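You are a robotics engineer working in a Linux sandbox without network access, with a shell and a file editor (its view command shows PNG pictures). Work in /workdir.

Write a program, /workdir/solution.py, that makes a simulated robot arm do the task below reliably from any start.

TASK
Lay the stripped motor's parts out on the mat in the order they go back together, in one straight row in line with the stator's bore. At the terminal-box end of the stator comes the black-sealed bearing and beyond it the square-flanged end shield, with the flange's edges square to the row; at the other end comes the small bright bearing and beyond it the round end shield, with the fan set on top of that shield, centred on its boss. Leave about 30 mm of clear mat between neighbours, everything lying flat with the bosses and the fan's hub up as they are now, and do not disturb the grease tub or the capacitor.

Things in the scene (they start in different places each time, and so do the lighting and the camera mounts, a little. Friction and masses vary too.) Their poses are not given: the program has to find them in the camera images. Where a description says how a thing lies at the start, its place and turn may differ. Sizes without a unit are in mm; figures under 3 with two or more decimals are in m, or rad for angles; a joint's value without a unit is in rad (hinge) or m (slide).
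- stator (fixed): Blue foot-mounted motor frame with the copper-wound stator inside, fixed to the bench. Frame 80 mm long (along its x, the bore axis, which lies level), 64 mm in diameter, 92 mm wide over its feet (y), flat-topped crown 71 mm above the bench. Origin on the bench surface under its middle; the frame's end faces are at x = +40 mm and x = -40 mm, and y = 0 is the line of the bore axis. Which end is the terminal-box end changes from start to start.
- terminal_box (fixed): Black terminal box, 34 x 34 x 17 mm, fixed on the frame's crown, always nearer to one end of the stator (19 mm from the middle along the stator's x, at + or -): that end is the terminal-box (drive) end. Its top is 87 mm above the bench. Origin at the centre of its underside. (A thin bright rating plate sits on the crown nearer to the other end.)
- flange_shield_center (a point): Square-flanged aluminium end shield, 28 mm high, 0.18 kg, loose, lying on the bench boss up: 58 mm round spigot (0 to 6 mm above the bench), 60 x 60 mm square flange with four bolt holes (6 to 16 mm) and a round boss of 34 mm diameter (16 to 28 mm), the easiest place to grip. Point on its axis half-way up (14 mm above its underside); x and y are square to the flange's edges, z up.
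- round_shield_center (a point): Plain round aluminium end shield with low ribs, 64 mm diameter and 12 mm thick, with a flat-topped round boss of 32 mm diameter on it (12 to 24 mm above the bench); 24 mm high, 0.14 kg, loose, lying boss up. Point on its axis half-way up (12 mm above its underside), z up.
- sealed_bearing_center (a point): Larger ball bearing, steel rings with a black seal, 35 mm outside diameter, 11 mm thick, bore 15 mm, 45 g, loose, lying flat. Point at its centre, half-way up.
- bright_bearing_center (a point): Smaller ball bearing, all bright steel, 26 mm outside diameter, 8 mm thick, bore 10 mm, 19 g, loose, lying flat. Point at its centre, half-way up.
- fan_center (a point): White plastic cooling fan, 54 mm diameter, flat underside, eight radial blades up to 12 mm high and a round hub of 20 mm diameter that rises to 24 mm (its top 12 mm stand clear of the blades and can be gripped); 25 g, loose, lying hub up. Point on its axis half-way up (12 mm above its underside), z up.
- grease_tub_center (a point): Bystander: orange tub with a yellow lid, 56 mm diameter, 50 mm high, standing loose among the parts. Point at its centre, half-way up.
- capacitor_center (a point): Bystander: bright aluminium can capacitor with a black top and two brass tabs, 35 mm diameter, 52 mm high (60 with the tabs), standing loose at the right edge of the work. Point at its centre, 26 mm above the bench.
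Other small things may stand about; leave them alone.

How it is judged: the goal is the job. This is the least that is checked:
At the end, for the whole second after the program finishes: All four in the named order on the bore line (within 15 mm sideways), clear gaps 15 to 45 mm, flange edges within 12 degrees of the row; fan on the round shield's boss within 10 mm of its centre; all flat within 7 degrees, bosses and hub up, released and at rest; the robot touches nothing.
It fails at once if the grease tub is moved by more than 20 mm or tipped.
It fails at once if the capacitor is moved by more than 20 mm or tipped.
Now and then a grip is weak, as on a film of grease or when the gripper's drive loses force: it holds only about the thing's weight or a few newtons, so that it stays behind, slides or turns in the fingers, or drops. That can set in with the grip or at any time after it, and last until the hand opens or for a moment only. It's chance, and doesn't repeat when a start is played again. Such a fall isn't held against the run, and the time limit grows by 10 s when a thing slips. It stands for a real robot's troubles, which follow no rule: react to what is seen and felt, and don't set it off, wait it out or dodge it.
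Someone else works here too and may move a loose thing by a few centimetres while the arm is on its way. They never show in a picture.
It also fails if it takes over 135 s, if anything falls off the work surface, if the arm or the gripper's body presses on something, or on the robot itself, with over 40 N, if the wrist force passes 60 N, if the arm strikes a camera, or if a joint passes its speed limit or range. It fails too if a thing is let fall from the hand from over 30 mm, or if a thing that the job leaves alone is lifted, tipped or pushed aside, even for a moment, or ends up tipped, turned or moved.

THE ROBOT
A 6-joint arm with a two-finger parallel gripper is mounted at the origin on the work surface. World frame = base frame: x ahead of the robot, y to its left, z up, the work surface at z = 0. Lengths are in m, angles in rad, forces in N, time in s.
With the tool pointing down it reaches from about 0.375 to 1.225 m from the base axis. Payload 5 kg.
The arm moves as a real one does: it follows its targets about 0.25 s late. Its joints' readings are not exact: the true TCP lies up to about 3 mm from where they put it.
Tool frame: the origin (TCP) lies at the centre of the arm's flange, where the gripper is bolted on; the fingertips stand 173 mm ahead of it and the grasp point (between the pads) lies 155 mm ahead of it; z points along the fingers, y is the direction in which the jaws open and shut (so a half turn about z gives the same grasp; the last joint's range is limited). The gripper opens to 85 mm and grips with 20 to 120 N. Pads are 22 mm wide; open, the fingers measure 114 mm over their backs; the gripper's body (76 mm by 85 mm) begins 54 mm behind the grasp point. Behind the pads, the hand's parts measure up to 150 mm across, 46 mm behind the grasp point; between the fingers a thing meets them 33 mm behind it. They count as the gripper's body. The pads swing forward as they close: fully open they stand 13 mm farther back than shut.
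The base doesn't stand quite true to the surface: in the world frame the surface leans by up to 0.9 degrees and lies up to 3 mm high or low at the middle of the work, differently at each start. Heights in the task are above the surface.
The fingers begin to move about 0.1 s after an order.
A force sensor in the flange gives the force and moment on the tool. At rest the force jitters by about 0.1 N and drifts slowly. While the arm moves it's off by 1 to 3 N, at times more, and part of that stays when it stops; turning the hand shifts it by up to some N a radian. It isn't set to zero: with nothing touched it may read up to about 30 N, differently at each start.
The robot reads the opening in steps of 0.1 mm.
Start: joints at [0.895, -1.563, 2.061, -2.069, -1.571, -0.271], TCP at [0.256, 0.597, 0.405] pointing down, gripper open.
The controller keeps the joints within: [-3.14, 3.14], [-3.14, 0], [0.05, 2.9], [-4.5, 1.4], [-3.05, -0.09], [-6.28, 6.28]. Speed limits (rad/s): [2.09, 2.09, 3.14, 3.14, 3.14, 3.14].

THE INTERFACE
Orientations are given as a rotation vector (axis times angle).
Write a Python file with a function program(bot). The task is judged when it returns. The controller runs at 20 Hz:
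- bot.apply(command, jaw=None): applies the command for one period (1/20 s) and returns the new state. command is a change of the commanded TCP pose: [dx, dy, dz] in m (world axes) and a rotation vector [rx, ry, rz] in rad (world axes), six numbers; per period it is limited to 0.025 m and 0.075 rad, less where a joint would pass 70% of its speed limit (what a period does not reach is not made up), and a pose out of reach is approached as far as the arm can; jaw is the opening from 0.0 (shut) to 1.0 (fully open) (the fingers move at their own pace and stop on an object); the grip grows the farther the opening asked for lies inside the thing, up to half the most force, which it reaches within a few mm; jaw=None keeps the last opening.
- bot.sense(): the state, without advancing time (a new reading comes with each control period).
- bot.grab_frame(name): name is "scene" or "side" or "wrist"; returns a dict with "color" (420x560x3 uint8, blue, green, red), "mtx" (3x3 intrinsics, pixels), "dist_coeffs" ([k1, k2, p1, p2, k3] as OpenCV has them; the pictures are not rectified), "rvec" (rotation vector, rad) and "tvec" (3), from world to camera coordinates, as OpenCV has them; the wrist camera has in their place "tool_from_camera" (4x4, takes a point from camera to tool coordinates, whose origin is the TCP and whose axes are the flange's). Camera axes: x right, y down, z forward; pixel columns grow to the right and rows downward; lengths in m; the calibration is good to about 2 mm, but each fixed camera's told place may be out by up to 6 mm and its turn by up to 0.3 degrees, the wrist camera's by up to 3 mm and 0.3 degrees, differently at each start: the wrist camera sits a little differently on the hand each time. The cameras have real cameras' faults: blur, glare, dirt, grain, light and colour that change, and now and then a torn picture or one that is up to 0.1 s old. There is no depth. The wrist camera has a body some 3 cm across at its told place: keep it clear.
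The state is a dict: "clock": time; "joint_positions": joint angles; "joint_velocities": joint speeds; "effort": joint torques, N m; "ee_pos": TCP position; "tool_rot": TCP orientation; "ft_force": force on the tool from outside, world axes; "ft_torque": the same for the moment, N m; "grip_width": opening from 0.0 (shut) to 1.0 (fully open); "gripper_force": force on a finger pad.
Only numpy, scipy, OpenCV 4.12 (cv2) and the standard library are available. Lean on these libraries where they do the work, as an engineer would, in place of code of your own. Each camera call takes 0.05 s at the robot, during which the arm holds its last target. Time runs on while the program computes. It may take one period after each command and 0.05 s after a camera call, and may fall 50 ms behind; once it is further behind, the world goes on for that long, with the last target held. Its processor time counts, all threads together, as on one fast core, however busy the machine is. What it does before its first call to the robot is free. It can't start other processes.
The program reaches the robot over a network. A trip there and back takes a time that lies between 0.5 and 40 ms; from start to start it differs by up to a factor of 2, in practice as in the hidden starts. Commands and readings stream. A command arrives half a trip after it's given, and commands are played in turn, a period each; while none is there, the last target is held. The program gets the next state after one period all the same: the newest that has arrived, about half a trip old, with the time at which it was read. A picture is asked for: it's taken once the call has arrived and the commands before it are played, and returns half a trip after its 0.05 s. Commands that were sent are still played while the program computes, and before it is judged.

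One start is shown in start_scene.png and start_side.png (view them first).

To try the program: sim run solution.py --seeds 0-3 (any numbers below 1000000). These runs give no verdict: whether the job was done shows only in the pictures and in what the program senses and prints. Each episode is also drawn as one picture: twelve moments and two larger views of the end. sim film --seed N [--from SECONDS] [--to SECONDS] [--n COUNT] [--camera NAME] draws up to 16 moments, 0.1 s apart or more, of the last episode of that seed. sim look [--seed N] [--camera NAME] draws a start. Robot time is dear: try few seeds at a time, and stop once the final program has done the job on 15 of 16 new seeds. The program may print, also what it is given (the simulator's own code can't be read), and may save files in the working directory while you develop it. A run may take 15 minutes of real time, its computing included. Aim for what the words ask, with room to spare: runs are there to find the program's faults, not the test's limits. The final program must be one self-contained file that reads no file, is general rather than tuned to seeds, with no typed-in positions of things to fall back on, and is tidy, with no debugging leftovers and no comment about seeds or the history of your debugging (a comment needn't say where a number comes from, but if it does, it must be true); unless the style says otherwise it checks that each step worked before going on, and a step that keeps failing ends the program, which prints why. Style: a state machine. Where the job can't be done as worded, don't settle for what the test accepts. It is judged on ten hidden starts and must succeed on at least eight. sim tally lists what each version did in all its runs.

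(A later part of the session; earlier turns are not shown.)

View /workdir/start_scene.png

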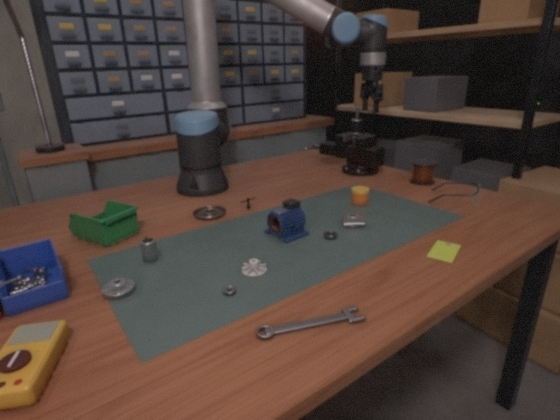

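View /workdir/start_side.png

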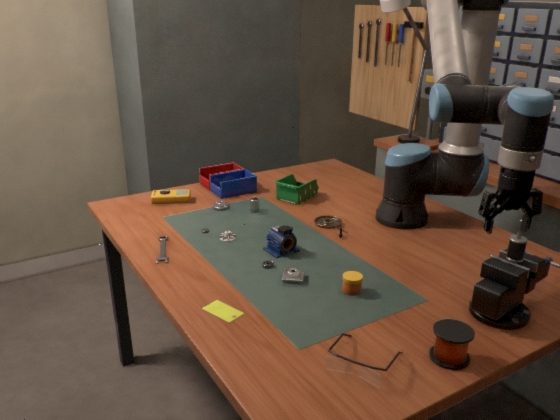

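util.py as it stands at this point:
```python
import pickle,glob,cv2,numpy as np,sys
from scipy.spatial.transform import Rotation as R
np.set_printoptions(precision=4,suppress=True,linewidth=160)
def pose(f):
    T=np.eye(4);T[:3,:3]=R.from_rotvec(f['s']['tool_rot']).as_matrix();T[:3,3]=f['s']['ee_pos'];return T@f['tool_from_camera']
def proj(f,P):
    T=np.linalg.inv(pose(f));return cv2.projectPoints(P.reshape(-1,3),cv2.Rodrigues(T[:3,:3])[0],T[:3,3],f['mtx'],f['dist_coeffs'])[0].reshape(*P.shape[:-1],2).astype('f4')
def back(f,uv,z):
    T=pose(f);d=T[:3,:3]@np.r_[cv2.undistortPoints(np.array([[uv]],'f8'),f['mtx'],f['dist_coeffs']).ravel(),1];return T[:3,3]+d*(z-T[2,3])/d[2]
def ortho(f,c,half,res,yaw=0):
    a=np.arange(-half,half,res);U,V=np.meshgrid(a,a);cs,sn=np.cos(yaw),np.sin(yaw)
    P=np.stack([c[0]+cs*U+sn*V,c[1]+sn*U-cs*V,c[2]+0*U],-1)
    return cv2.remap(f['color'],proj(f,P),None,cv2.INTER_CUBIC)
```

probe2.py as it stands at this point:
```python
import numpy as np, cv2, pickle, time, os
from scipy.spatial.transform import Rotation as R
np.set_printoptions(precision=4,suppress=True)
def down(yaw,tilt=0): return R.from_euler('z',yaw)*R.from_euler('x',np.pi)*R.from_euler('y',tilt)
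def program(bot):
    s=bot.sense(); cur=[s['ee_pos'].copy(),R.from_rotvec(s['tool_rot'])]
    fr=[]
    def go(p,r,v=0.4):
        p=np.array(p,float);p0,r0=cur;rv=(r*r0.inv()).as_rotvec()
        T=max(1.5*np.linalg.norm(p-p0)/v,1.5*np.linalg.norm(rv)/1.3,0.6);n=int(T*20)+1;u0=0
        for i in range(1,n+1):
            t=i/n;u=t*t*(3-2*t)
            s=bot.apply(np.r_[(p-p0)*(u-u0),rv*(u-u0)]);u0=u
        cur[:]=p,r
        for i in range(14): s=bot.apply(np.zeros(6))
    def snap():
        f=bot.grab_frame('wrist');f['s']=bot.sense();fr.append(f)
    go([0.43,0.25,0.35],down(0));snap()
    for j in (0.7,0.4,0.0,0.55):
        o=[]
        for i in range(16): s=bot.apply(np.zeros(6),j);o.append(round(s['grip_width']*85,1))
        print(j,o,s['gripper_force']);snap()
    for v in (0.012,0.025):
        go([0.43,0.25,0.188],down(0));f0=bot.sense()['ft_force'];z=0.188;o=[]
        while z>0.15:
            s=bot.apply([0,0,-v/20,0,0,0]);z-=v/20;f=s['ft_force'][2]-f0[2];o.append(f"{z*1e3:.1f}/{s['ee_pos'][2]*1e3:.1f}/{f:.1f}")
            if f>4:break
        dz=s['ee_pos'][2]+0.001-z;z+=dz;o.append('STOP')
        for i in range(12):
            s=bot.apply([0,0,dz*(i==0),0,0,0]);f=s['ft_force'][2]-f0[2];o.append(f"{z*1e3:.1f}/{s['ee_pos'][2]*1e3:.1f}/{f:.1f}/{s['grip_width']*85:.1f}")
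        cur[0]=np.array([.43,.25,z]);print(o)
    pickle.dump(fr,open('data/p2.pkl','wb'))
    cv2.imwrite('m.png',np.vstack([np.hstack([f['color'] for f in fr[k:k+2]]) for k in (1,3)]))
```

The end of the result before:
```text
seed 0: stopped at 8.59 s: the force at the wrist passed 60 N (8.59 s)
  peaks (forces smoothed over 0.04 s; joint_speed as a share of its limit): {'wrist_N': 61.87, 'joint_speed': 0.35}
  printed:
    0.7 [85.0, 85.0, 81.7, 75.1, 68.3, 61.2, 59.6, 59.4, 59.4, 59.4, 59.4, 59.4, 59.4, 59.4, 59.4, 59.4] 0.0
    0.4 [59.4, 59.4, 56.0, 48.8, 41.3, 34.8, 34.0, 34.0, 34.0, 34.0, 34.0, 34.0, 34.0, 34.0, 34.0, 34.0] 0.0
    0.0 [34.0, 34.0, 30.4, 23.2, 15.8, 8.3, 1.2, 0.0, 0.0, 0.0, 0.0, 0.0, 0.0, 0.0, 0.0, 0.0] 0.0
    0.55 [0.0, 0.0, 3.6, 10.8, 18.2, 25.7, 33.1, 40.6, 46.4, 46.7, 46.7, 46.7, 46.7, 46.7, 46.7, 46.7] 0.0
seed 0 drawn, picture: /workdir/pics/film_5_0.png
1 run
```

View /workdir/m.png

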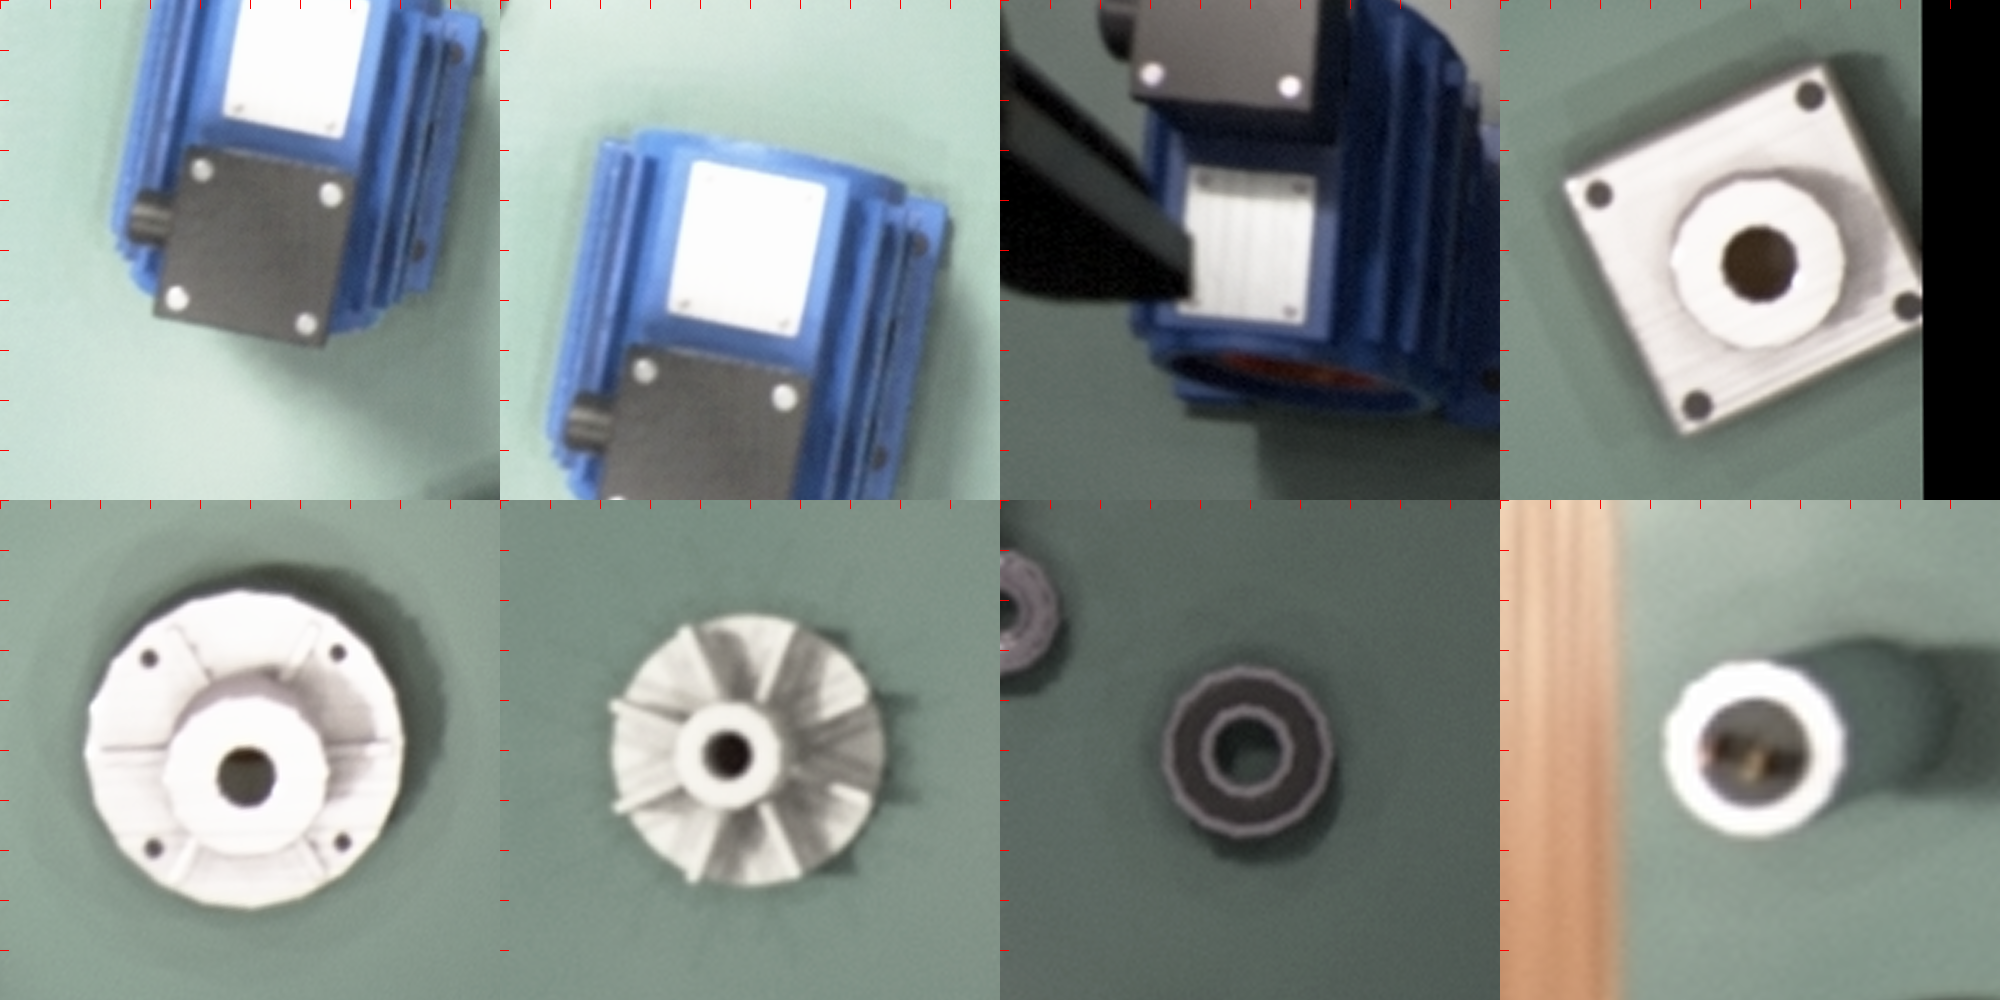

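```bash
cd /workdir; python3 - <<'E'
s=open('probe2.py').read()
a=s.index("    for v in (0.012")
s=s[:a]+'''    pickle.dump(fr,open('data/p2.pkl','wb'))
    cv2.imwrite('m.png',np.vstack([np.hstack([f['color'] for f in fr[k:k+2]]) for k in (1,3)]))
    z0=0.178
    for v in (0.002,0.004,0.006,0.008):
        go([0.43,0.25,z0],down(0));f0=bot.sense()['ft_force'];z=z0;print('v',v)
        while z>0.15:
            s=bot.apply([0,0,-v/20,0,0,0]);z-=v/20;f=s['ft_force'][2]-f0[2]
            if f>.5:print(f"{z*1e3:.2f}/{s['ee_pos'][2]*1e3:.2f}/{f:.1f}",flush=True)
            if f>2.5:break
        dz=s['ee_pos'][2]+0.002-z;z+=dz;print('STOP');z0=z+.001
        for i in range(8):
            s=bot.apply([0,0,dz*(i==0),0,0,0]);f=s['ft_force'][2]-f0[2];print(f"{z*1e3:.2f}/{s['ee_pos'][2]*1e3:.2f}/{f:.1f}/{s['grip_width']*85:.1f}",flush=True)
        cur[0]=np.array([.43,.25,z])
'''
open('probe2.py','w').write(s)
E
sim run probe2.py --seeds 0
```

View /workdir/m.png

```text
seed 0: ran (18.74 s)
  peaks (forces smoothed over 0.04 s; joint_speed as a share of its limit): {'wrist_N': 54.34, 'joint_speed': 0.35}
  printed:
    0.7 [85.0, 85.0, 81.7, 75.1, 68.3, 61.2, 59.6, 59.4, 59.4, 59.4, 59.4, 59.4, 59.4, 59.4, 59.4, 59.4] 0.0
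    0.4 [59.4, 59.4, 56.0, 48.8, 41.3, 34.8, 34.0, 34.0, 34.0, 34.0, 34.0, 34.0, 34.0, 34.0, 34.0, 34.0] 0.0
    0.0 [34.0, 34.0, 30.4, 23.2, 15.8, 8.3, 1.2, 0.0, 0.0, 0.0, 0.0, 0.0, 0.0, 0.0, 0.0, 0.0] 0.0
    0.55 [0.0, 0.0, 3.6, 10.8, 18.2, 25.7, 33.1, 40.6, 46.4, 46.7, 46.7, 46.7, 46.7, 46.7, 46.7, 46.7] 0.0
    v 0.002
    175.20/175.72/0.5
    174.30/174.82/0.6
    173.90/174.42/0.6
    173.60/174.12/1.2
    173.50/174.05/5.6
    STOP
    176.05/173.99/10.1/46.7
    176.05/173.97/12.8/46.7
    176.05/174.12/0.9/46.7
    176.05/174.48/-0.1/46.7
    176.05/174.89/0.1/46.7
    176.05/175.23/0.5/46.7
    176.05/175.48/0.4/46.7
    176.05/175.67/-0.1/46.7
    v 0.004
    173.05/174.09/1.5
    172.85/173.96/12.3
    STOP
    175.96/173.86/20.6/46.7
    175.96/173.80/27.2/46.7
    175.96/173.95/12.7/46.7
    175.96/174.26/-0.5/46.7
    175.96/174.67/-0.3/46.7
    175.96/175.03/-0.6/46.7
    175.96/175.31/0.0/46.7
    175.96/175.52/-0.4/46.7
    v 0.006
    172.46/174.02/6.6
    STOP
    176.02/173.85/21.5/46.7
    176.02/173.74/34.1/46.7
    176.02/173.90/18.0/46.7
    176.02/174.20/-0.3/46.7
    176.02/174.62/-0.3/46.7
    176.02/175.01/-0.5/46.7
    176.02/175.32/-0.4/46.7
    176.02/175.54/-0.3/46.7
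    v 0.008
    171.82/173.93/15.5
    STOP
    175.93/173.72/36.8/46.7
    175.93/173.60/58.4/46.7
    175.93/173.76/31.4/46.7
    175.93/174.07/4.4/46.7
    175.93/174.44/0.4/46.7
    175.93/174.84/0.1/46.7
    175.93/175.16/0.1/46.7
    175.93/175.40/0.2/46.7
seed 0 drawn, picture: /workdir/pics/film_6_0.png
1 run
```

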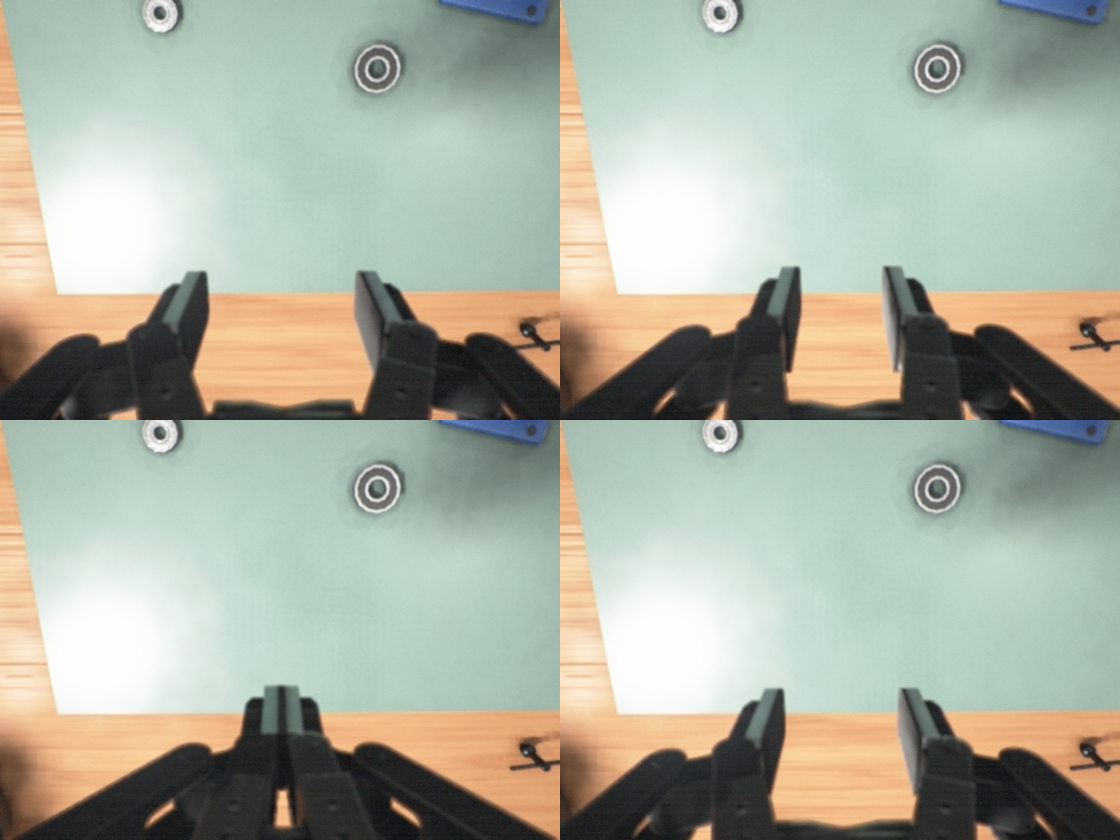

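```bash
cd /workdir; cat > solution.py <<'E'
"""Lay the stripped motor's parts out in a row along the stator's bore.

Everything is found with the wrist camera, by fitting each thing's known edges
to the picture. The height of the mat is triangulated and then refined by touch.
The job itself is the state machine `Job`. Lengths are in m, angles in rad.
"""
from collections import Counter
from dataclasses import dataclass, replace
from itertools import product

import cv2
import numpy as np
from scipy import ndimage
from scipy.spatial.transform import Rotation

cv2.setNumThreads(1)

MM = 0.001
DEG = np.pi / 180
PERIOD = 0.05


def heading(yaw):
    return np.array([np.cos(yaw), np.sin(yaw)])


def turned(xy, yaw):
    """Points (..., 2) turned about the vertical."""
    c, s = np.cos(yaw), np.sin(yaw)
    return np.asarray(xy) @ np.array([[c, s], [-s, c]])


def wrapped(angle, period):
    return (angle + period / 2) % period - period / 2


def distance(a, b):
    return float(np.linalg.norm(np.subtract(a, b)))


def grid(xs, ys):
    return np.stack(np.meshgrid(xs, ys, indexing="ij"), -1).reshape(-1, 2)


# ---------------------------------------------------------------- the things

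@dataclass
class Edge:
    """An edge to look for. Going outward the channel rises (+1), falls (-1) or does either (0)."""
    channel: str
    sign: int
    weight: float
    points: np.ndarray
    tangents: np.ndarray


def circle(radius, z, centres=((0, 0),), count=32):
    """Points and tangents of level circles; sizes in mm."""
    ring = heading(np.arange(count) * 2 * np.pi / count).T
    xy = np.vstack([radius * ring + centre for centre in centres])
    return np.c_[xy, np.full(len(xy), z)] * MM, np.tile(turned(ring, np.pi / 2), (len(centres), 1))


def rectangle(half_x, half_y, z, x=0, count=8):
    """Points and tangents of a level rectangle; sizes in mm."""
    side = np.c_[np.ones(count), np.linspace(-0.85, 0.85, count)]
    turns = np.arange(4) * np.pi / 2
    xy = np.vstack([turned(side, a) for a in turns]) * (half_x, half_y) + (x, 0)
    return np.c_[xy, np.full(len(xy), z)] * MM, np.repeat(heading(turns + np.pi / 2).T, count, 0)


def corners(half, x=0):
    return grid((x - half, x + half), (-half, half))


def block(half_x, half_y, top, x=0, r=6):
    """Upright cylinders (x, y, radius, top) that line the inside of a box; sizes in mm."""
    xy = grid(*(np.linspace(r - h, h - r, int(h / r) + 2) for h in (half_x, half_y)))
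    rim = (np.abs(xy) > np.array([half_x, half_y]) - r - 1).any(1)
    return [(px + x, py, r + 1, top) for px, py in xy[rim]]


@dataclass
class Kind:
    """What is known of a thing beforehand; sizes are given in mm."""
    edges: list             # the first is its outline
    solid: list             # upright cylinders (x, y, radius, top) that enclose it
    period: float = 0.0     # the turn after which it looks the same; 0 for round things
    grip: float = 0.0       # diameter where it is gripped
    seat: float = 0.0       # height of what the fingertips meet beside the grip

    def __post_init__(self):
        self.solid = np.array(self.solid, float) * MM
        self.grip *= MM
        self.seat *= MM
        self.radius = float(np.max(np.hypot(*self.solid[:, :2].T) + self.solid[:, 2]))
        self.height = float(self.solid[:, 3].max())
        self.outline_z = float(self.edges[0].points[0, 2])


STATOR, TUB, CAPACITOR = "stator", "grease tub", "capacitor"
SEALED, FLANGE, BRIGHT, ROUND, FAN = (
    "sealed bearing", "flanged shield", "bright bearing", "round shield", "fan")
PARTS = (SEALED, FLANGE, BRIGHT, ROUND, FAN)

KINDS = {
    # The stator's own x axis is taken to point to the terminal-box end.
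    STATOR: Kind([Edge("blue", +1, 2, *rectangle(17, 17, 87, 19)),
                  Edge("light", 0, 1, *rectangle(17, 17, 87, 19)),
                  Edge("light", -1, 2, *circle(2.2, 88, corners(13, 19), 6)),
                  Edge("blue", +1, 2, *rectangle(15, 12.5, 72, -19)),
                  Edge("light", -1, 2, *rectangle(15, 12.5, 72, -19))],
                 block(40, 46, 12) + block(40, 37, 72) + block(17, 27, 88, 19), 2 * np.pi),
    TUB: Kind([Edge("yellow", -1, 1, *circle(28, 50))], [(0, 0, 29, 50)]),
    CAPACITOR: Kind([Edge("green", +1, 2, *circle(17.5, 52)),
                     Edge("light", 0, 1, *circle(17.5, 52)),
                     Edge("light", +1, 2, *circle(11, 53))], [(0, 0, 19, 60)]),
    SEALED: Kind([Edge("green", +1, 3, *circle(17.5, 11)),
                  Edge("light", 0, 1, *circle(17.5, 11)),
                  Edge("green", -1, 1.5, *circle(7.5, 11, count=16)),
                  Edge("light", +1, 1, *circle(7, 11, count=16)),
                  Edge("light", +1, 1, *circle(15, 11))], [(0, 0, 17.5, 11)], grip=35),
    BRIGHT: Kind([Edge("green", +1, 3, *circle(13, 8)),
                  Edge("light", 0, 1, *circle(13, 8)),
                  Edge("green", -1, 1, *circle(5, 8, count=16)),
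                  Edge("light", +1, 1.5, *circle(5, 8, count=16))], [(0, 0, 13, 8)], grip=26),
    FLANGE: Kind([Edge("green", +1, 3, *rectangle(30, 30, 16)),
                  Edge("light", 0, 1, *rectangle(30, 30, 16)),
                  Edge("light", +1, 1.5, *circle(7.5, 28, count=16)),
                  Edge("light", +1, 1, *circle(3, 16, corners(23.5), 6))],
                 [(0, 0, 42.5, 16), (0, 0, 17, 28)], np.pi / 2, grip=34, seat=16),
    ROUND: Kind([Edge("green", +1, 3, *circle(32, 12, count=40)),
                 Edge("light", 0, 1, *circle(32, 12, count=40)),
                 Edge("light", +1, 1.5, *circle(6, 24, count=16))],
                [(0, 0, 32, 12), (0, 0, 16, 24)], grip=32, seat=12),
    FAN: Kind([Edge("green", +1, 3, *circle(27, 3, count=40)),
               Edge("light", -1, 1, *circle(27, 3, count=40)),
               Edge("light", +1, 1.5, *circle(4.5, 24, count=16)),
               Edge("light", -1, 0.5, *circle(10, 24, count=24))],
              [(0, 0, 27, 12), (0, 0, 10, 24)], grip=20, seat=12),
}
# With the fan on the round shield, the fan has no mat around it and the shield's bore is hidden.
STACKED_EDGES = {FAN: [replace(KINDS[FAN].edges[1], sign=0), *KINDS[FAN].edges[2:]],
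                 ROUND: KINDS[ROUND].edges[:2]}


@dataclass
class Pose:
    """Where a thing lies: `lift` is the height of its underside above the mat."""
    xy: np.ndarray
    yaw: float = 0.0
    lift: float = 0.0
    score: float = 0.0


class Surface:
    """The mat's plane in the robot's frame, with its uncertainty (a Kalman filter)."""
    LOCAL_SIGMA = 0.4 * MM

    def __init__(self):
        self.plane = np.zeros(3)
        self.cov = np.diag([3 * MM, 0.01, 0.01]) ** 2

    @staticmethod
    def terms(xy):
        return np.array([1.0, xy[0] - 0.55, xy[1]])

    def z(self, xy):
        return float(self.terms(xy) @ self.plane)

    def sigma(self, xy):
        return float(np.sqrt(self.terms(xy) @ self.cov @ self.terms(xy) + self.LOCAL_SIGMA ** 2))

    def update(self, terms, value, sigma):
        gain = self.cov @ terms / (terms @ self.cov @ terms + sigma ** 2)
        self.plane = self.plane + gain * (value - terms @ self.plane)
        self.cov = self.cov - np.outer(gain, terms @ self.cov)


# ------------------------------------------------------------------ the hand

FULL_OPENING = 85 * MM


def tip_length(opening):
    """Distance from the flange to the fingertips, which swing forward on a link as they close."""
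    across = 37 * MM - (FULL_OPENING - opening) / 2
    return 116 * MM + np.sqrt((57.5 * MM) ** 2 - across ** 2)


def hand_boxes(opening):
    """Boxes that enclose the hand: half sizes along tool x and y, and height above the fingertips."""
    half, tip = opening / 2, tip_length(opening)
    return [(12 * MM, half + 10 * MM, 0.0),
            (14 * MM, half + 16 * MM, 12 * MM),
            (20 * MM, half + 26 * MM, 32 * MM),
            (20 * MM, 76 * MM, tip - 118 * MM),
            (40 * MM, 44 * MM, tip - 101 * MM)]


def clearance(solids, xy, yaw, tip_z, opening, load=None):
    """Sideways room between the hand and `solids` for each of the hand's poses xy (n, 2), yaw (n).

    `tip_z` is the fingertips' height above the mat; `load` is the radius and the
    underside's height of a held part.
    """
    yaw = np.atleast_1d(yaw)[:, None]
    dx, dy = np.moveaxis(solids[None, :, :2] - np.reshape(xy, (-1, 1, 2)), -1, 0)
    along = np.abs(dx * np.cos(yaw) + dy * np.sin(yaw))
    across = np.abs(dy * np.cos(yaw) - dx * np.sin(yaw))
    shapes = [(hx, hy, 0.0, tip_z + up) for hx, hy, up in hand_boxes(opening)]
    if load:
        shapes.append((0.0, 0.0, *load))
    room = np.full(len(along), np.inf)
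    for hx, hy, radius, bottom in shapes:
        tall = solids[:, 3] + 3 * MM > bottom
        gaps = np.hypot(np.maximum(along[:, tall] - hx, 0), np.maximum(across[:, tall] - hy, 0))
        room = np.minimum(room, (gaps - solids[tall, 2] - radius).min(1, initial=np.inf))
    return room


# -------------------------------------------------------------------- vision

FOUND = 0.45        # least score of a fit that counts as the thing
WORK_X, WORK_Y = (0.30, 0.78), (-0.48, 0.48)


def in_work_area(xy):
    return WORK_X[0] < xy[0] < WORK_X[1] and WORK_Y[0] < xy[1] < WORK_Y[1]


class View:
    """An undistorted wrist picture with its pose, as edge fields that models are fitted to."""
    WEAK_EDGE = {"green": 0.008, "yellow": 0.04, "blue": 0.03, "light": 0.03}

    def __init__(self, image, intrinsics, camera_pose):
        self.image = image
        self.intrinsics = intrinsics
        self.free = np.ones(image.shape[:2], np.uint8)
        self.fields = {}
        self.set_pose(camera_pose)
        # Logarithms of colour ratios do not change with shadows or exposure.
        blue, green, red = cv2.split(cv2.log(cv2.GaussianBlur(np.float32(image), (0, 0), 0.7) + 12))
        self.channels = {"green": cv2.GaussianBlur(green - red, (0, 0), 0.9),
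                         "yellow": green - blue, "blue": blue - red, "light": (blue + green + red) / 3}

    def set_pose(self, camera_pose):
        self.eye = camera_pose[:3, 3]
        self.projection = self.intrinsics @ np.linalg.inv(camera_pose)[:3]

    def project(self, points):
        h = points @ self.projection[:, :3].T + self.projection[:, 3]
        return h[..., :2] / h[..., 2:]

    def locate(self, pixel, z):
        """The point at height z that is seen at a pixel."""
        ray = np.linalg.solve(self.projection[:, :3], [*pixel, 1.0])
        return (self.eye + ray * (z - self.eye[2]) / ray[2])[:2]

    def hide(self, points):
        """Leave out of all fits what the convex hull of the points covers."""
        cv2.fillConvexPoly(self.free, cv2.convexHull(np.int32(self.project(points))), 0)
        self.fields.clear()

    def sample(self, image, points):
        return cv2.remap(image, np.float32(self.project(points))[None], None, cv2.INTER_NEAREST)[0]

    def field(self, channel):
        """Per pixel: the gradient, saturating at length 1, and whether the pixel is usable."""
        if channel not in self.fields:
            gx, gy = (cv2.Sobel(self.channels[channel], -1, *d, scale=1 / 8) for d in ((1, 0), (0, 1)))
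            free = np.float32(self.free)
            scale = free / (cv2.magnitude(gx, gy) + self.WEAK_EDGE[channel])
            self.fields[channel] = cv2.merge([gx * scale, gy * scale, free])
        return self.fields[channel]

    @staticmethod
    def placed(edge, xy, z, yaw):
        return np.c_[turned(edge.points[:, :2], yaw) + xy, edge.points[:, 2] + z]

    def visible(self, edges, pose, z):
        """The share of a thing's outline that is in the picture and not hidden."""
        return float(self.sample(self.free, self.placed(edges[0], pose.xy, z, pose.yaw)).mean())

    def scores(self, edges, xy, z, yaw, shifts):
        """How well the edges match (at most 1) at each of the places xy + shifts."""
        moved = np.float32(shifts @ self.projection[:, :2].T)
        total, seen = 0.0, 0.0
        for edge in edges:
            points = self.placed(edge, xy, z, yaw)
            ahead = points + np.c_[turned(edge.tangents, yaw), np.zeros(len(points))] * MM
            tangent = self.project(ahead) - self.project(points)
            tangent = np.float32(tangent / np.linalg.norm(tangent, axis=1, keepdims=True))
            h = np.float32(points @ self.projection[:, :3].T + self.projection[:, 3])
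            u, v, w = (moved[:, k, None] + h[:, k] for k in range(3))
            found = cv2.remap(self.field(edge.channel), u / w, v / w, cv2.INTER_LINEAR)
            rise = found[..., 1] * tangent[:, 0] - found[..., 0] * tangent[:, 1]
            total = total + edge.weight * (rise * edge.sign if edge.sign else np.abs(rise)).mean(1)
            seen = seen + edge.weight * found[..., 2].mean(1)
        return total / np.maximum(seen, 0.6 * sum(edge.weight for edge in edges))

    def fit(self, edges, pose, z, reach, swing=0.0, coarse=False):
        """The best pose within `reach` and a turn of +-`swing` of `pose`, its underside at height z."""
        step, turn = 1.5 * MM, 6 * DEG
        for _ in range(1 if coarse else 3):
            offsets = np.arange(-np.ceil(reach / step), np.ceil(reach / step) + 1) * step
            shifts = grid(offsets, offsets)
            yaws = pose.yaw + np.arange(-np.ceil(swing / turn), np.ceil(swing / turn) + 1) * turn
            table = np.array([self.scores(edges, pose.xy, z, yaw, shifts) for yaw in yaws])
            i, j = np.unravel_index(table.argmax(), table.shape)
            pose = replace(pose, xy=pose.xy + shifts[j], yaw=yaws[i], score=float(table[i, j]))
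            reach, step = step, step / 3
            swing, turn = (0.7 * turn if swing else 0.0), turn / 4
        return pose

    def blobs(self, channel, sign, radius, count):
        """Pixels at the centres of the strongest patches of about that radius over the work area."""
        shrink = 2
        small = cv2.resize(sign * self.channels[channel], None, fx=1 / shrink, fy=1 / shrink,
                           interpolation=cv2.INTER_AREA)
        free = np.float32(self.free[::shrink, ::shrink])
        if channel == "green":      # the wood around the mat is not to outshine the parts
            mat = np.median(small[free > 0])
            free *= small < mat + 0.28
        sigma = 0.6 * radius * self.intrinsics[0, 0] / self.eye[2] / shrink
        inner, outer = (cv2.GaussianBlur(small * free, (0, 0), s)
                        / (cv2.GaussianBlur(free, (0, 0), s) + 1e-6) for s in (sigma, 1.6 * sigma))
        strength = (inner - outer) * free
        peaks = np.argwhere((strength == ndimage.maximum_filter(strength, 7)) & (strength > 0.004))
        pixels = [(shrink * (col + 0.5) - 0.5, shrink * (row + 0.5) - 0.5)
                  for row, col in sorted(peaks, key=lambda p: -strength[tuple(p)])]
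        return [p for p in pixels if in_work_area(self.locate(p, 0.0))][:count]

    def detect(self, name, surface):
        """All poses in the picture that could be the named thing."""
        kind = KINDS[name]
        if name == STATOR:
            pixels, z, reach = self.blobs("blue", +1, 55 * MM, 1), 45 * MM, 24 * MM
        else:
            outline = kind.edges[0]
            size = np.linalg.norm(outline.points[:, :2], axis=1).mean()
            pixels = self.blobs(outline.channel, -outline.sign, size, 2 if name == TUB else 10)
            z, reach = kind.outline_z, 7 * MM
        poses = []
        for pixel in pixels:
            xy = self.locate(pixel, z)
            pose = self.fit(kind.edges, Pose(xy), surface.z(xy), reach, kind.period / 2, coarse=True)
            if pose.score > 0.6 * FOUND:
                poses.append(self.fit(kind.edges, pose, surface.z(xy), MM, min(kind.period, DEG)))
        return poses


class Camera:
    """The wrist camera."""

    def __init__(self, bot):
        self.bot = bot
        frame = bot.grab_frame("wrist")
        self.intrinsics = np.array(frame["mtx"])
        self.mount = np.array(frame["tool_from_camera"])
        self.maps = cv2.initUndistortRectifyMap(self.intrinsics, np.array(frame["dist_coeffs"]), None,
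                                                self.intrinsics, frame["color"].shape[1::-1], cv2.CV_32FC1)

    def shoot(self):
        """The median of three pictures, which is rid of tears, and the robot's state."""
        a, b = (self.bot.grab_frame("wrist")["color"] for _ in range(2))
        state = self.bot.sense()
        c = self.bot.grab_frame("wrist")["color"]
        median = np.maximum(np.minimum(a, b), np.minimum(np.maximum(a, b), c))
        return cv2.remap(median, *self.maps, cv2.INTER_LINEAR, borderMode=cv2.BORDER_REPLICATE), state

    def view(self, image, state):
        """The picture as a View, with the hand masked out."""
        tool = np.eye(4)
        tool[:3, :3] = Rotation.from_rotvec(state["tool_rot"]).as_matrix()
        tool[:3, 3] = state["ee_pos"]
        view = View(image, self.intrinsics, tool @ self.mount)
        opening = state["grip_width"] * FULL_OPENING
        half, tip = opening / 2 / MM, tip_length(opening) / MM
        boxes = [((-40, 23), (-45, 45), (60, 88))]
        for side in (-1, 1):
            boxes += [((-12, 12.5), (side * (half - 1), side * (half + 9)), (tip - 40, tip + 1)),
                      ((-14, 14), (side * (half + 5), side * (half + 16)), (tip - 45, tip - 12)),
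                      ((-20, 21), (side * (half - 7), side * (half + 20)), (80, tip - 40)),
                      ((-14, 15), (side * half, side * 78), (80, 114))]
        for box in boxes:
            view.hide(np.array(list(product(*box))) * MM @ tool[:3, :3].T + tool[:3, 3])
        return view

    def calibrate(self, images):
        """Correct the camera's place on the hand from where the open fingertips appear."""
        flip = np.diag([1.0, -1.0, -1.0, 1.0])      # to a tool frame with z up, like the world's
        view = View(np.median(images, axis=0), self.intrinsics, flip @ self.mount)
        front, inner = np.linspace(43.5, 48.5, 6), np.linspace(-8, 9, 10)
        points = [(11, s * y, 0) for s in (-1, 1) for y in front] + [(x, s * 42.5, 0) for s in (-1, 1) for x in inner]
        tangents = [(0, 1)] * 12 + [(s, 0) for s in (-1, 1) for _ in inner]
        tips = [Edge("light", +1, 1, np.array(points) * MM, np.array(tangents, float))]
        fits = {dz: view.fit(tips, Pose(np.zeros(2)), dz - tip_length(FULL_OPENING), 6 * MM)
                for dz in np.arange(-5, 5.1, 0.5) * MM}
        dz = max(fits, key=lambda k: fits[k].score)
        if fits[dz].score > FOUND:
            self.mount[:3, 3] -= flip[:3, :3] @ [*fits[dz].xy, dz]
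        return fits[dz].score > FOUND


def identify(views, surface, names):
    """Assign the named things to places, best agreement over all views first.

    Returns, for each thing that was found, its sightings as (view, pose).
    """
    candidates = []
    for name in names:
        kind = KINDS[name]
        sightings = [(view, pose) for view in views for pose in view.detect(name, surface)]
        for _, seed in sightings:
            near = {}
            for view, pose in sorted(sightings, key=lambda s: s[1].score):
                same_way = not kind.period or abs(wrapped(pose.yaw - seed.yaw, kind.period)) < 15 * DEG
                if same_way and distance(pose.xy, seed.xy) < 9 * MM:
                    near[view] = pose
            missed = sum(view not in near and view.visible(kind.edges, seed, surface.z(seed.xy)) > 0.9
                         for view in views)
            scores = [pose.score for pose in near.values()]
            if max(scores) > FOUND:
                quality = sum(scores) / (len(scores) + 0.5 * missed + 0.25)
                candidates.append((quality, name, seed, list(near.items())))
    found, taken = {}, []
    for _, name, seed, sightings in sorted(candidates, key=lambda c: -c[0]):
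        size = 45 * MM if name == STATOR else 0.7 * KINDS[name].radius
        if name not in found and all(distance(seed.xy, xy) > size + other for xy, other in taken):
            found[name] = sightings
            taken.append((seed.xy, size))
    return found


def triangulate(name, sightings, surface):
    """The point on the mat under a thing seen from several places, and the error of its height."""
    rows, values = [], []
    for view, pose in sightings:
        base = surface.z(pose.xy)
        lean = (pose.xy - view.eye[:2]) / (view.eye[2] - base - KINDS[name].outline_z)
        weight = pose.score / (0.4 * MM)
        rows.append(weight * np.c_[np.eye(2), lean])
        values.append(weight * (pose.xy + lean * base))
    rows, values = np.vstack([*rows, [0, 0, 1 / 0.02]]), np.hstack([*values, 0])
    return np.linalg.lstsq(rows, values, rcond=None)[0], np.sqrt(np.linalg.inv(rows.T @ rows)[2, 2])
E
cat > t1.py <<'E'
from util import *
import solution as S,time
class B:
    def __init__(s,f): s.f=f
    def grab_frame(s,n): return s.f
    def sense(s): return s.f['s']
def draw(v,name,p,z,im,col=(0,0,255)):
    for e in S.KINDS[name].edges:
        for u in v.project(v.placed(e,p.xy,z,p.yaw)): cv2.circle(im,tuple(int(round(x)) for x in u),0,col)
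if __name__=='__main__':
  out=[]
  for fn in sorted(glob.glob('data/sv*')):
    fr,_=pickle.load(open(fn,'rb'));b=B(fr[0]);cam=S.Camera(b);sh=[]
    for f in fr: b.f=f;sh.append(cam.shoot())
    t=time.process_time();m=cam.mount.copy();print(cam.calibrate([s[0] for s in sh[:4]]),(cam.mount-m)[:3,3]*1e3,time.process_time()-t)
    m2=cam.mount.copy();cam.mount=m.copy();cam.calibrate([s[0] for s in sh[3:]]);print((cam.mount-m)[:3,3]*1e3)
    t=time.process_time();V=[cam.view(*s) for s in sh];su=S.Surface();F=S.identify(V[:3],su,S.KINDS);print('t',time.process_time()-t)
    ims=[v.image.copy() for v in V]
    for v,im in zip(V,ims): im[v.free==0]=im[v.free==0]//2+(0,0,80)
    for n,sg in F.items():
        p,sig=S.triangulate(n,sg,su);print(n,p*1e3,round(sig*1e3,1),[(V.index(v),round(q.score,2),round(q.yaw/S.DEG,1)) for v,q in sg])
        for v,q in sg: draw(v,n,q,0,ims[V.index(v)])
        for v in V[3:]:
            q=S.Pose(p[:2],sg[-1][1].yaw)
            if v.visible(S.KINDS[n].edges,q,p[2])>.7:
                q=v.fit(S.KINDS[n].edges,q,p[2],.008,min(S.KINDS[n].period,.1));print('     close',(q.xy-p[:2])*1e3,round(q.score,2),round(q.yaw/S.DEG,1));draw(v,n,q,p[2],ims[V.index(v)])
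        oth={}
        for n2 in S.KINDS:
            if n2!=n:
                sc=[v.fit(S.KINDS[n2].edges,S.Pose(v.locate(v.project(np.r_[q.xy,S.KINDS[n].outline_z]),S.KINDS[n2].outline_z)),0,.008,min(S.KINDS[n2].period/2,.8)).score for v,q in sg]
                if max(sc)>.33: oth[n2]=np.round(sc,2)
        print('     confusable',oth)
    out.append(np.hstack([ims[1],ims[2],ims[5]]))
  cv2.imwrite('m.png',np.vstack(out))
E
python3 t1.py
```

View /workdir/m.png

```text
True [ 3.5    -0.6667  2.    ] 0.092446252
[ 3.3333 -0.5     2.5   ]
t 2.62131647
flanged shield [683.0188 -49.2937  -1.2386] 0.7 [(0, 0.7, np.float64(20.6)), (2, 0.76, np.float64(19.9)), (1, 0.78, np.float64(20.2))]
     confusable {'round shield': array([0.63, 0.6 , 0.61]), 'fan': array([0.37, 0.34, 0.27])}
round shield [ 493.1934 -263.3188   -2.6716] 1.3 [(2, 0.76, np.float64(0.0)), (1, 0.77, np.float64(0.0))]
     close [-0.1667 -0.1667] 0.74 0.0
     close [0.8333 0.    ] 0.77 0.0
     confusable {'flanged shield': array([0.45, 0.5 ]), 'fan': array([0.34, 0.42])}
capacitor [ 440.0957 -396.3356    0.    ] 20.0 [(2, 0.7, np.float64(0.0))]
     confusable {'bright bearing': array([0.43]), 'round shield': array([0.33])}
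fan [537.8027 -87.8382  -1.3304] 1.0 [(0, 0.42, np.float64(0.0)), (2, 0.66, np.float64(0.0)), (1, 0.69, np.float64(0.0))]
     close [ 0.5    -0.3333] 0.7 0.0
     close [ 1.1667 -0.3333] 0.62 0.0
     confusable {'capacitor': array([0.38, 0.32, 0.3 ]), 'round shield': array([0.34, 0.32, 0.3 ])}
grease tub [ 601.5851 -175.8422   -9.8642] 2.2 [(1, 0.35, np.float64(0.0)), (2, 0.52, np.float64(0.0))]
     close [-0.6667  1.5   ] 0.35 0.0
     close [-0.5    -0.8333] 0.42 0.0
     confusable {'round shield': array([0.32, 0.48])}
bright bearing [612.5542  64.645   11.3937] 2.8 [(1, 0.28, np.float64(0.0)), (2, 0.48, np.float64(0.0))]
     close [-0.5    -1.6667] 0.36 0.0
     close [ 3.5 -2.5] 0.25 0.0
     confusable {'grease tub': array([0.13, 0.38]), 'capacitor': array([0.34, 0.48]), 'sealed bearing': array([0.24, 0.49]), 'round shield': array([0.17, 0.39]), 'fan': array([0.22, 0.37])}
True [-0.6667 -0.3333  0.5   ] 0.14827035099999986
[-0.5    -0.3333  0.5   ]
t 1.8309026240000001
round shield [ 435.986  -287.3761   -6.8442] 1.2 [(2, 0.8, np.float64(0.0)), (1, 0.82, np.float64(0.0))]
     close [0.6667 0.6667] 0.79 0.0
     confusable {'bright bearing': array([0.38, 0.36]), 'flanged shield': array([0.55, 0.59]), 'fan': array([0.41, 0.52])}
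fan [688.0962 -21.4138  -3.854 ] 0.7 [(2, 0.75, np.float64(0.0)), (0, 0.78, np.float64(0.0)), (1, 0.8, np.float64(0.0))]
     confusable {'capacitor': array([0.37, 0.36, 0.39]), 'bright bearing': array([0.38, 0.27, 0.31]), 'round shield': array([0.46, 0.5 , 0.46])}
capacitor [ 434.1094 -387.4466    0.    ] 20.0 [(2, 0.83, np.float64(0.0))]
     confusable {'bright bearing': array([0.49])}
sealed bearing [ 627.1245 -115.3241   -4.2301] 1.4 [(2, 0.69, np.float64(0.0)), (1, 0.73, np.float64(0.0))]
     close [0.1667 0.5   ] 0.76 0.0
     confusable {'capacitor': array([0.43, 0.44]), 'bright bearing': array([0.64, 0.65]), 'fan': array([0.39, 0.26])}
grease tub [682.7009 208.3785  -2.6786] 1.3 [(1, 0.67, np.float64(0.0)), (0, 0.68, np.float64(0.0))]
     confusable {'flanged shield': array([0.32, 0.4 ]), 'round shield': array([0.38, 0.57])}
flanged shield [533.553  329.7782   0.    ] 20.0 [(0, 0.75, np.float64(38.2))]
     close [0.     0.8333] 0.73 37.9
     confusable {'round shield': array([0.6])}
bright bearing [575.4867 -86.8137  -6.2961] 1.0 [(0, 0.36, np.float64(0.0)), (2, 0.7, np.float64(0.0)), (1, 0.76, np.float64(0.0))]
     close [0.     0.6667] 0.78 0.0
     close [0.1667 0.    ] 0.75 0.0
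     confusable {'capacitor': array([0.38, 0.33, 0.31]), 'sealed bearing': array([0.21, 0.33, 0.37])}
stator [533.9065  -1.577    0.    ] 20.0 [(1, 0.76, np.float64(84.8))]
     close [ 1.3333 -1.6667] 0.69 85.1
     confusable {'capacitor': array([0.38]), 'bright bearing': array([0.37])}
True [ 1.      0.3333 -0.5   ] 0.05055385200000018
[ 1.      0.1667 -0.5   ]
t 1.672571135
round shield [624.4062 176.424   -2.3298] 1.2 [(0, 0.77, np.float64(0.0)), (1, 0.82, np.float64(0.0))]
     close [0.     0.6667] 0.81 0.0
     close [1.5    1.3333] 0.72 0.0
     confusable {'flanged shield': array([0.52, 0.55]), 'fan': array([0.37, 0.4 ])}
flanged shield [ 648.2954 -161.7615   -1.6637] 1.3 [(1, 0.76, np.float64(25.1)), (2, 0.79, np.float64(24.8))]
     close [-0.6667  0.    ] 0.79 24.8
     close [0.6667 1.    ] 0.78 25.1
     confusable {'round shield': array([0.58, 0.65])}
fan [ 570.5285 -313.3657    0.6753] 1.3 [(1, 0.75, np.float64(0.0)), (2, 0.78, np.float64(0.0))]
     close [0.  0.5] 0.78 0.0
     confusable {'capacitor': array([0.36, 0.36]), 'round shield': array([0.51, 0.47])}
sealed bearing [554.9043  32.724    0.2738] 0.7 [(2, 0.69, np.float64(0.0)), (0, 0.7, np.float64(0.0)), (1, 0.74, np.float64(0.0))]
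     close [0.1667 0.3333] 0.74 0.0
     close [1.1667 1.3333] 0.75 0.0
     confusable {'capacitor': array([0.46, 0.42, 0.42]), 'bright bearing': array([0.65, 0.6 , 0.62]), 'fan': array([0.19, 0.37, 0.26])}
capacitor [ 384.7237 -346.5413    0.    ] 20.0 [(2, 0.79, np.float64(0.0))]
     confusable {'sealed bearing': array([0.35]), 'bright bearing': array([0.44])}
grease tub [678.7486  48.9923  -6.9881] 1.4 [(0, 0.63, np.float64(0.0)), (1, 0.67, np.float64(0.0))]
     confusable {'flanged shield': array([0.3 , 0.39]), 'round shield': array([0.31, 0.55])}
stator [471.4716 112.2748  -0.    ] 20.0 [(1, 0.69, np.float64(-100.1))]
     close [0.5    0.8333] 0.55 -99.4
     confusable {'capacitor': array([0.34]), 'flanged shield': array([0.39]), 'round shield': array([0.46])}
bright bearing [398.6685 307.2748   0.    ] 20.0 [(0, 0.68, np.float64(0.0))]
     close [0.8333 0.5   ] 0.7 0.0
     confusable {}
```

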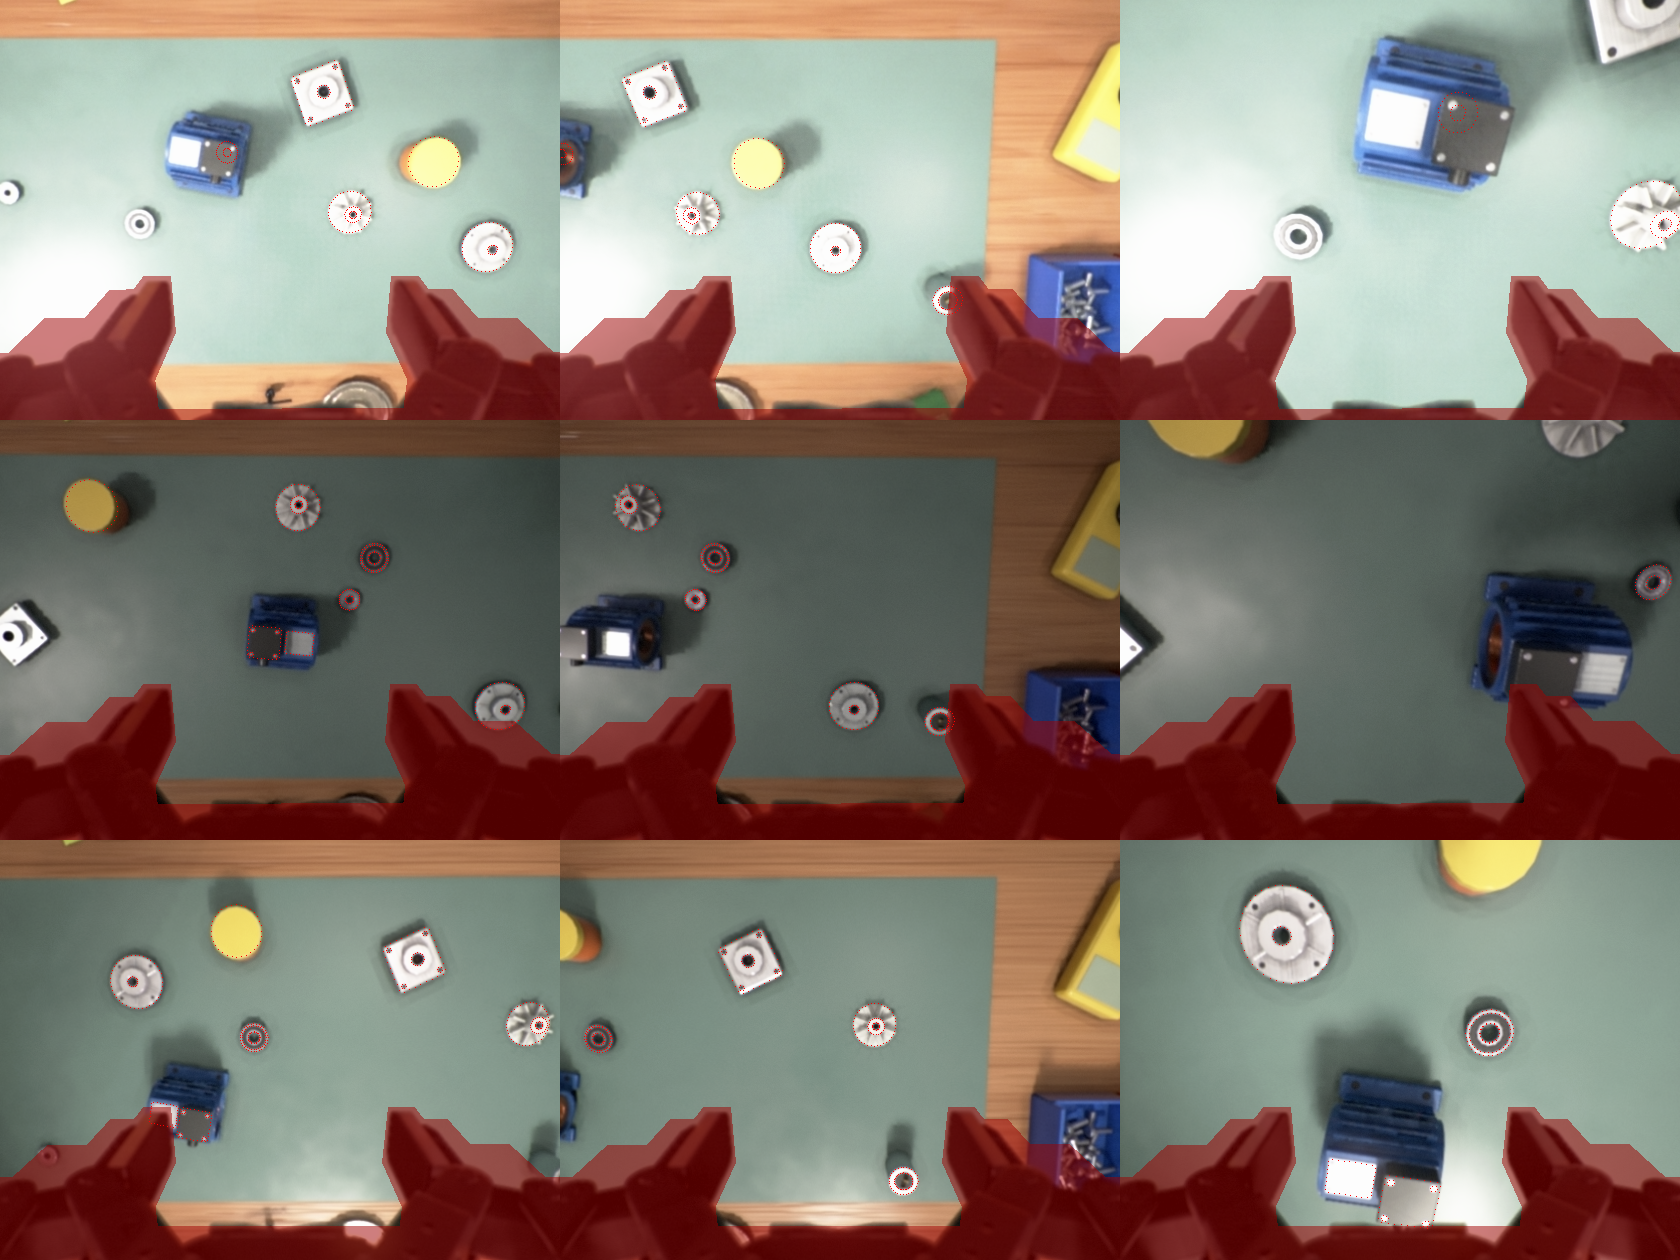

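```bash
cd /workdir; cat > t2.py <<'E'
from t1 import *
fn=sorted(glob.glob('data/sv*'))[0]
fr,_=pickle.load(open(fn,'rb'));b=B(fr[0]);cam=S.Camera(b);sh=[]
for f in fr: b.f=f;sh.append(cam.shoot())
V=[cam.view(*s) for s in sh]
for v in V[:2]:
  print(np.round(v.blobs('green',-1,.0175,20)).tolist(),v.blobs('blue',1,.055,3))
  print([ (v.channels['green'][r,c],v.channels['blue'][r,c]) for r,c in [(100,200),(20,300),(230,360),(125,195),(300,280),(380,280)]])
import cProfile;cProfile.run('S.identify(V[:3],S.Surface(),S.KINDS)','p');import pstats;pstats.Stats('p').sort_stats('tottime').print_stats(8)
E
python3 t2.py
```

```text
[[438.0, 150.0], [350.0, 366.0], [402.0, 364.0], [118.0, 134.0], [188.0, 376.0], [478.0, 158.0], [302.0, 366.0], [158.0, 376.0], [122.0, 94.0], [122.0, 36.0], [558.0, 212.0], [356.0, 222.0], [122.0, 114.0], [120.0, 208.0], [530.0, 82.0], [536.0, 110.0], [394.0, 36.0], [432.0, 36.0], [406.0, 146.0], [558.0, 72.0]] [(np.float64(160.5), np.float64(72.5)), (np.float64(434.5), np.float64(168.5)), (np.float64(502.5), np.float64(68.5))]
[(np.float32(0.123670556), np.float32(0.05901909)), (np.float32(-0.32519794), np.float32(-0.640656)), (np.float32(-0.012382626), np.float32(-0.03363228)), (np.float32(0.09431096), np.float32(0.04645729)), (np.float32(0.09622569), np.float32(0.055088043)), (np.float32(-0.22475505), np.float32(-0.50500107))]
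[[212.0, 372.0], [182.0, 374.0], [218.0, 160.0], [182.0, 150.0], [160.0, 372.0], [250.0, 366.0], [334.0, 364.0], [408.0, 156.0], [498.0, 236.0], [474.0, 252.0], [400.0, 362.0], [330.0, 74.0], [0.0, 192.0], [344.0, 210.0], [302.0, 84.0], [340.0, 100.0], [312.0, 112.0], [448.0, 154.0], [558.0, 38.0], [140.0, 222.0]] [(np.float64(426.5), np.float64(74.5)), (np.float64(50.5), np.float64(70.5)), (np.float64(0.5), np.float64(72.5))]
[(np.float32(0.12113502), np.float32(0.05970812)), (np.float32(-0.3312328), np.float32(-0.65252256)), (np.float32(0.027721124), np.float32(-0.0022907257)), (np.float32(0.17137909), np.float32(0.4767189)), (np.float32(0.11598466), np.float32(0.06298256)), (np.float32(-0.23534378), np.float32(-0.52027273))]
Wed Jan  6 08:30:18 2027    p

         497872 function calls in 2.197 seconds

   Ordered by: internal time
   List reduced from 157 to 8 due to restriction <8>

   ncalls  tottime  percall  cumtime  percall filename:lineno(function)
     4669    0.403    0.000    0.403    0.000 {remap}
     1137    0.380    0.000    1.943    0.002 /workdir/solution.py:285(scores)
       12    0.271    0.023    0.271    0.023 {merge}
    18432    0.169    0.000    0.169    0.000 /workdir/solution.py:295(<genexpr>)
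    13963    0.131    0.000    0.131    0.000 {method 'reduce' of 'numpy.ufunc' objects}
       96    0.092    0.001    0.092    0.001 {GaussianBlur}
     9277    0.074    0.000    0.074    0.000 /workdir/solution.py:251(project)
```

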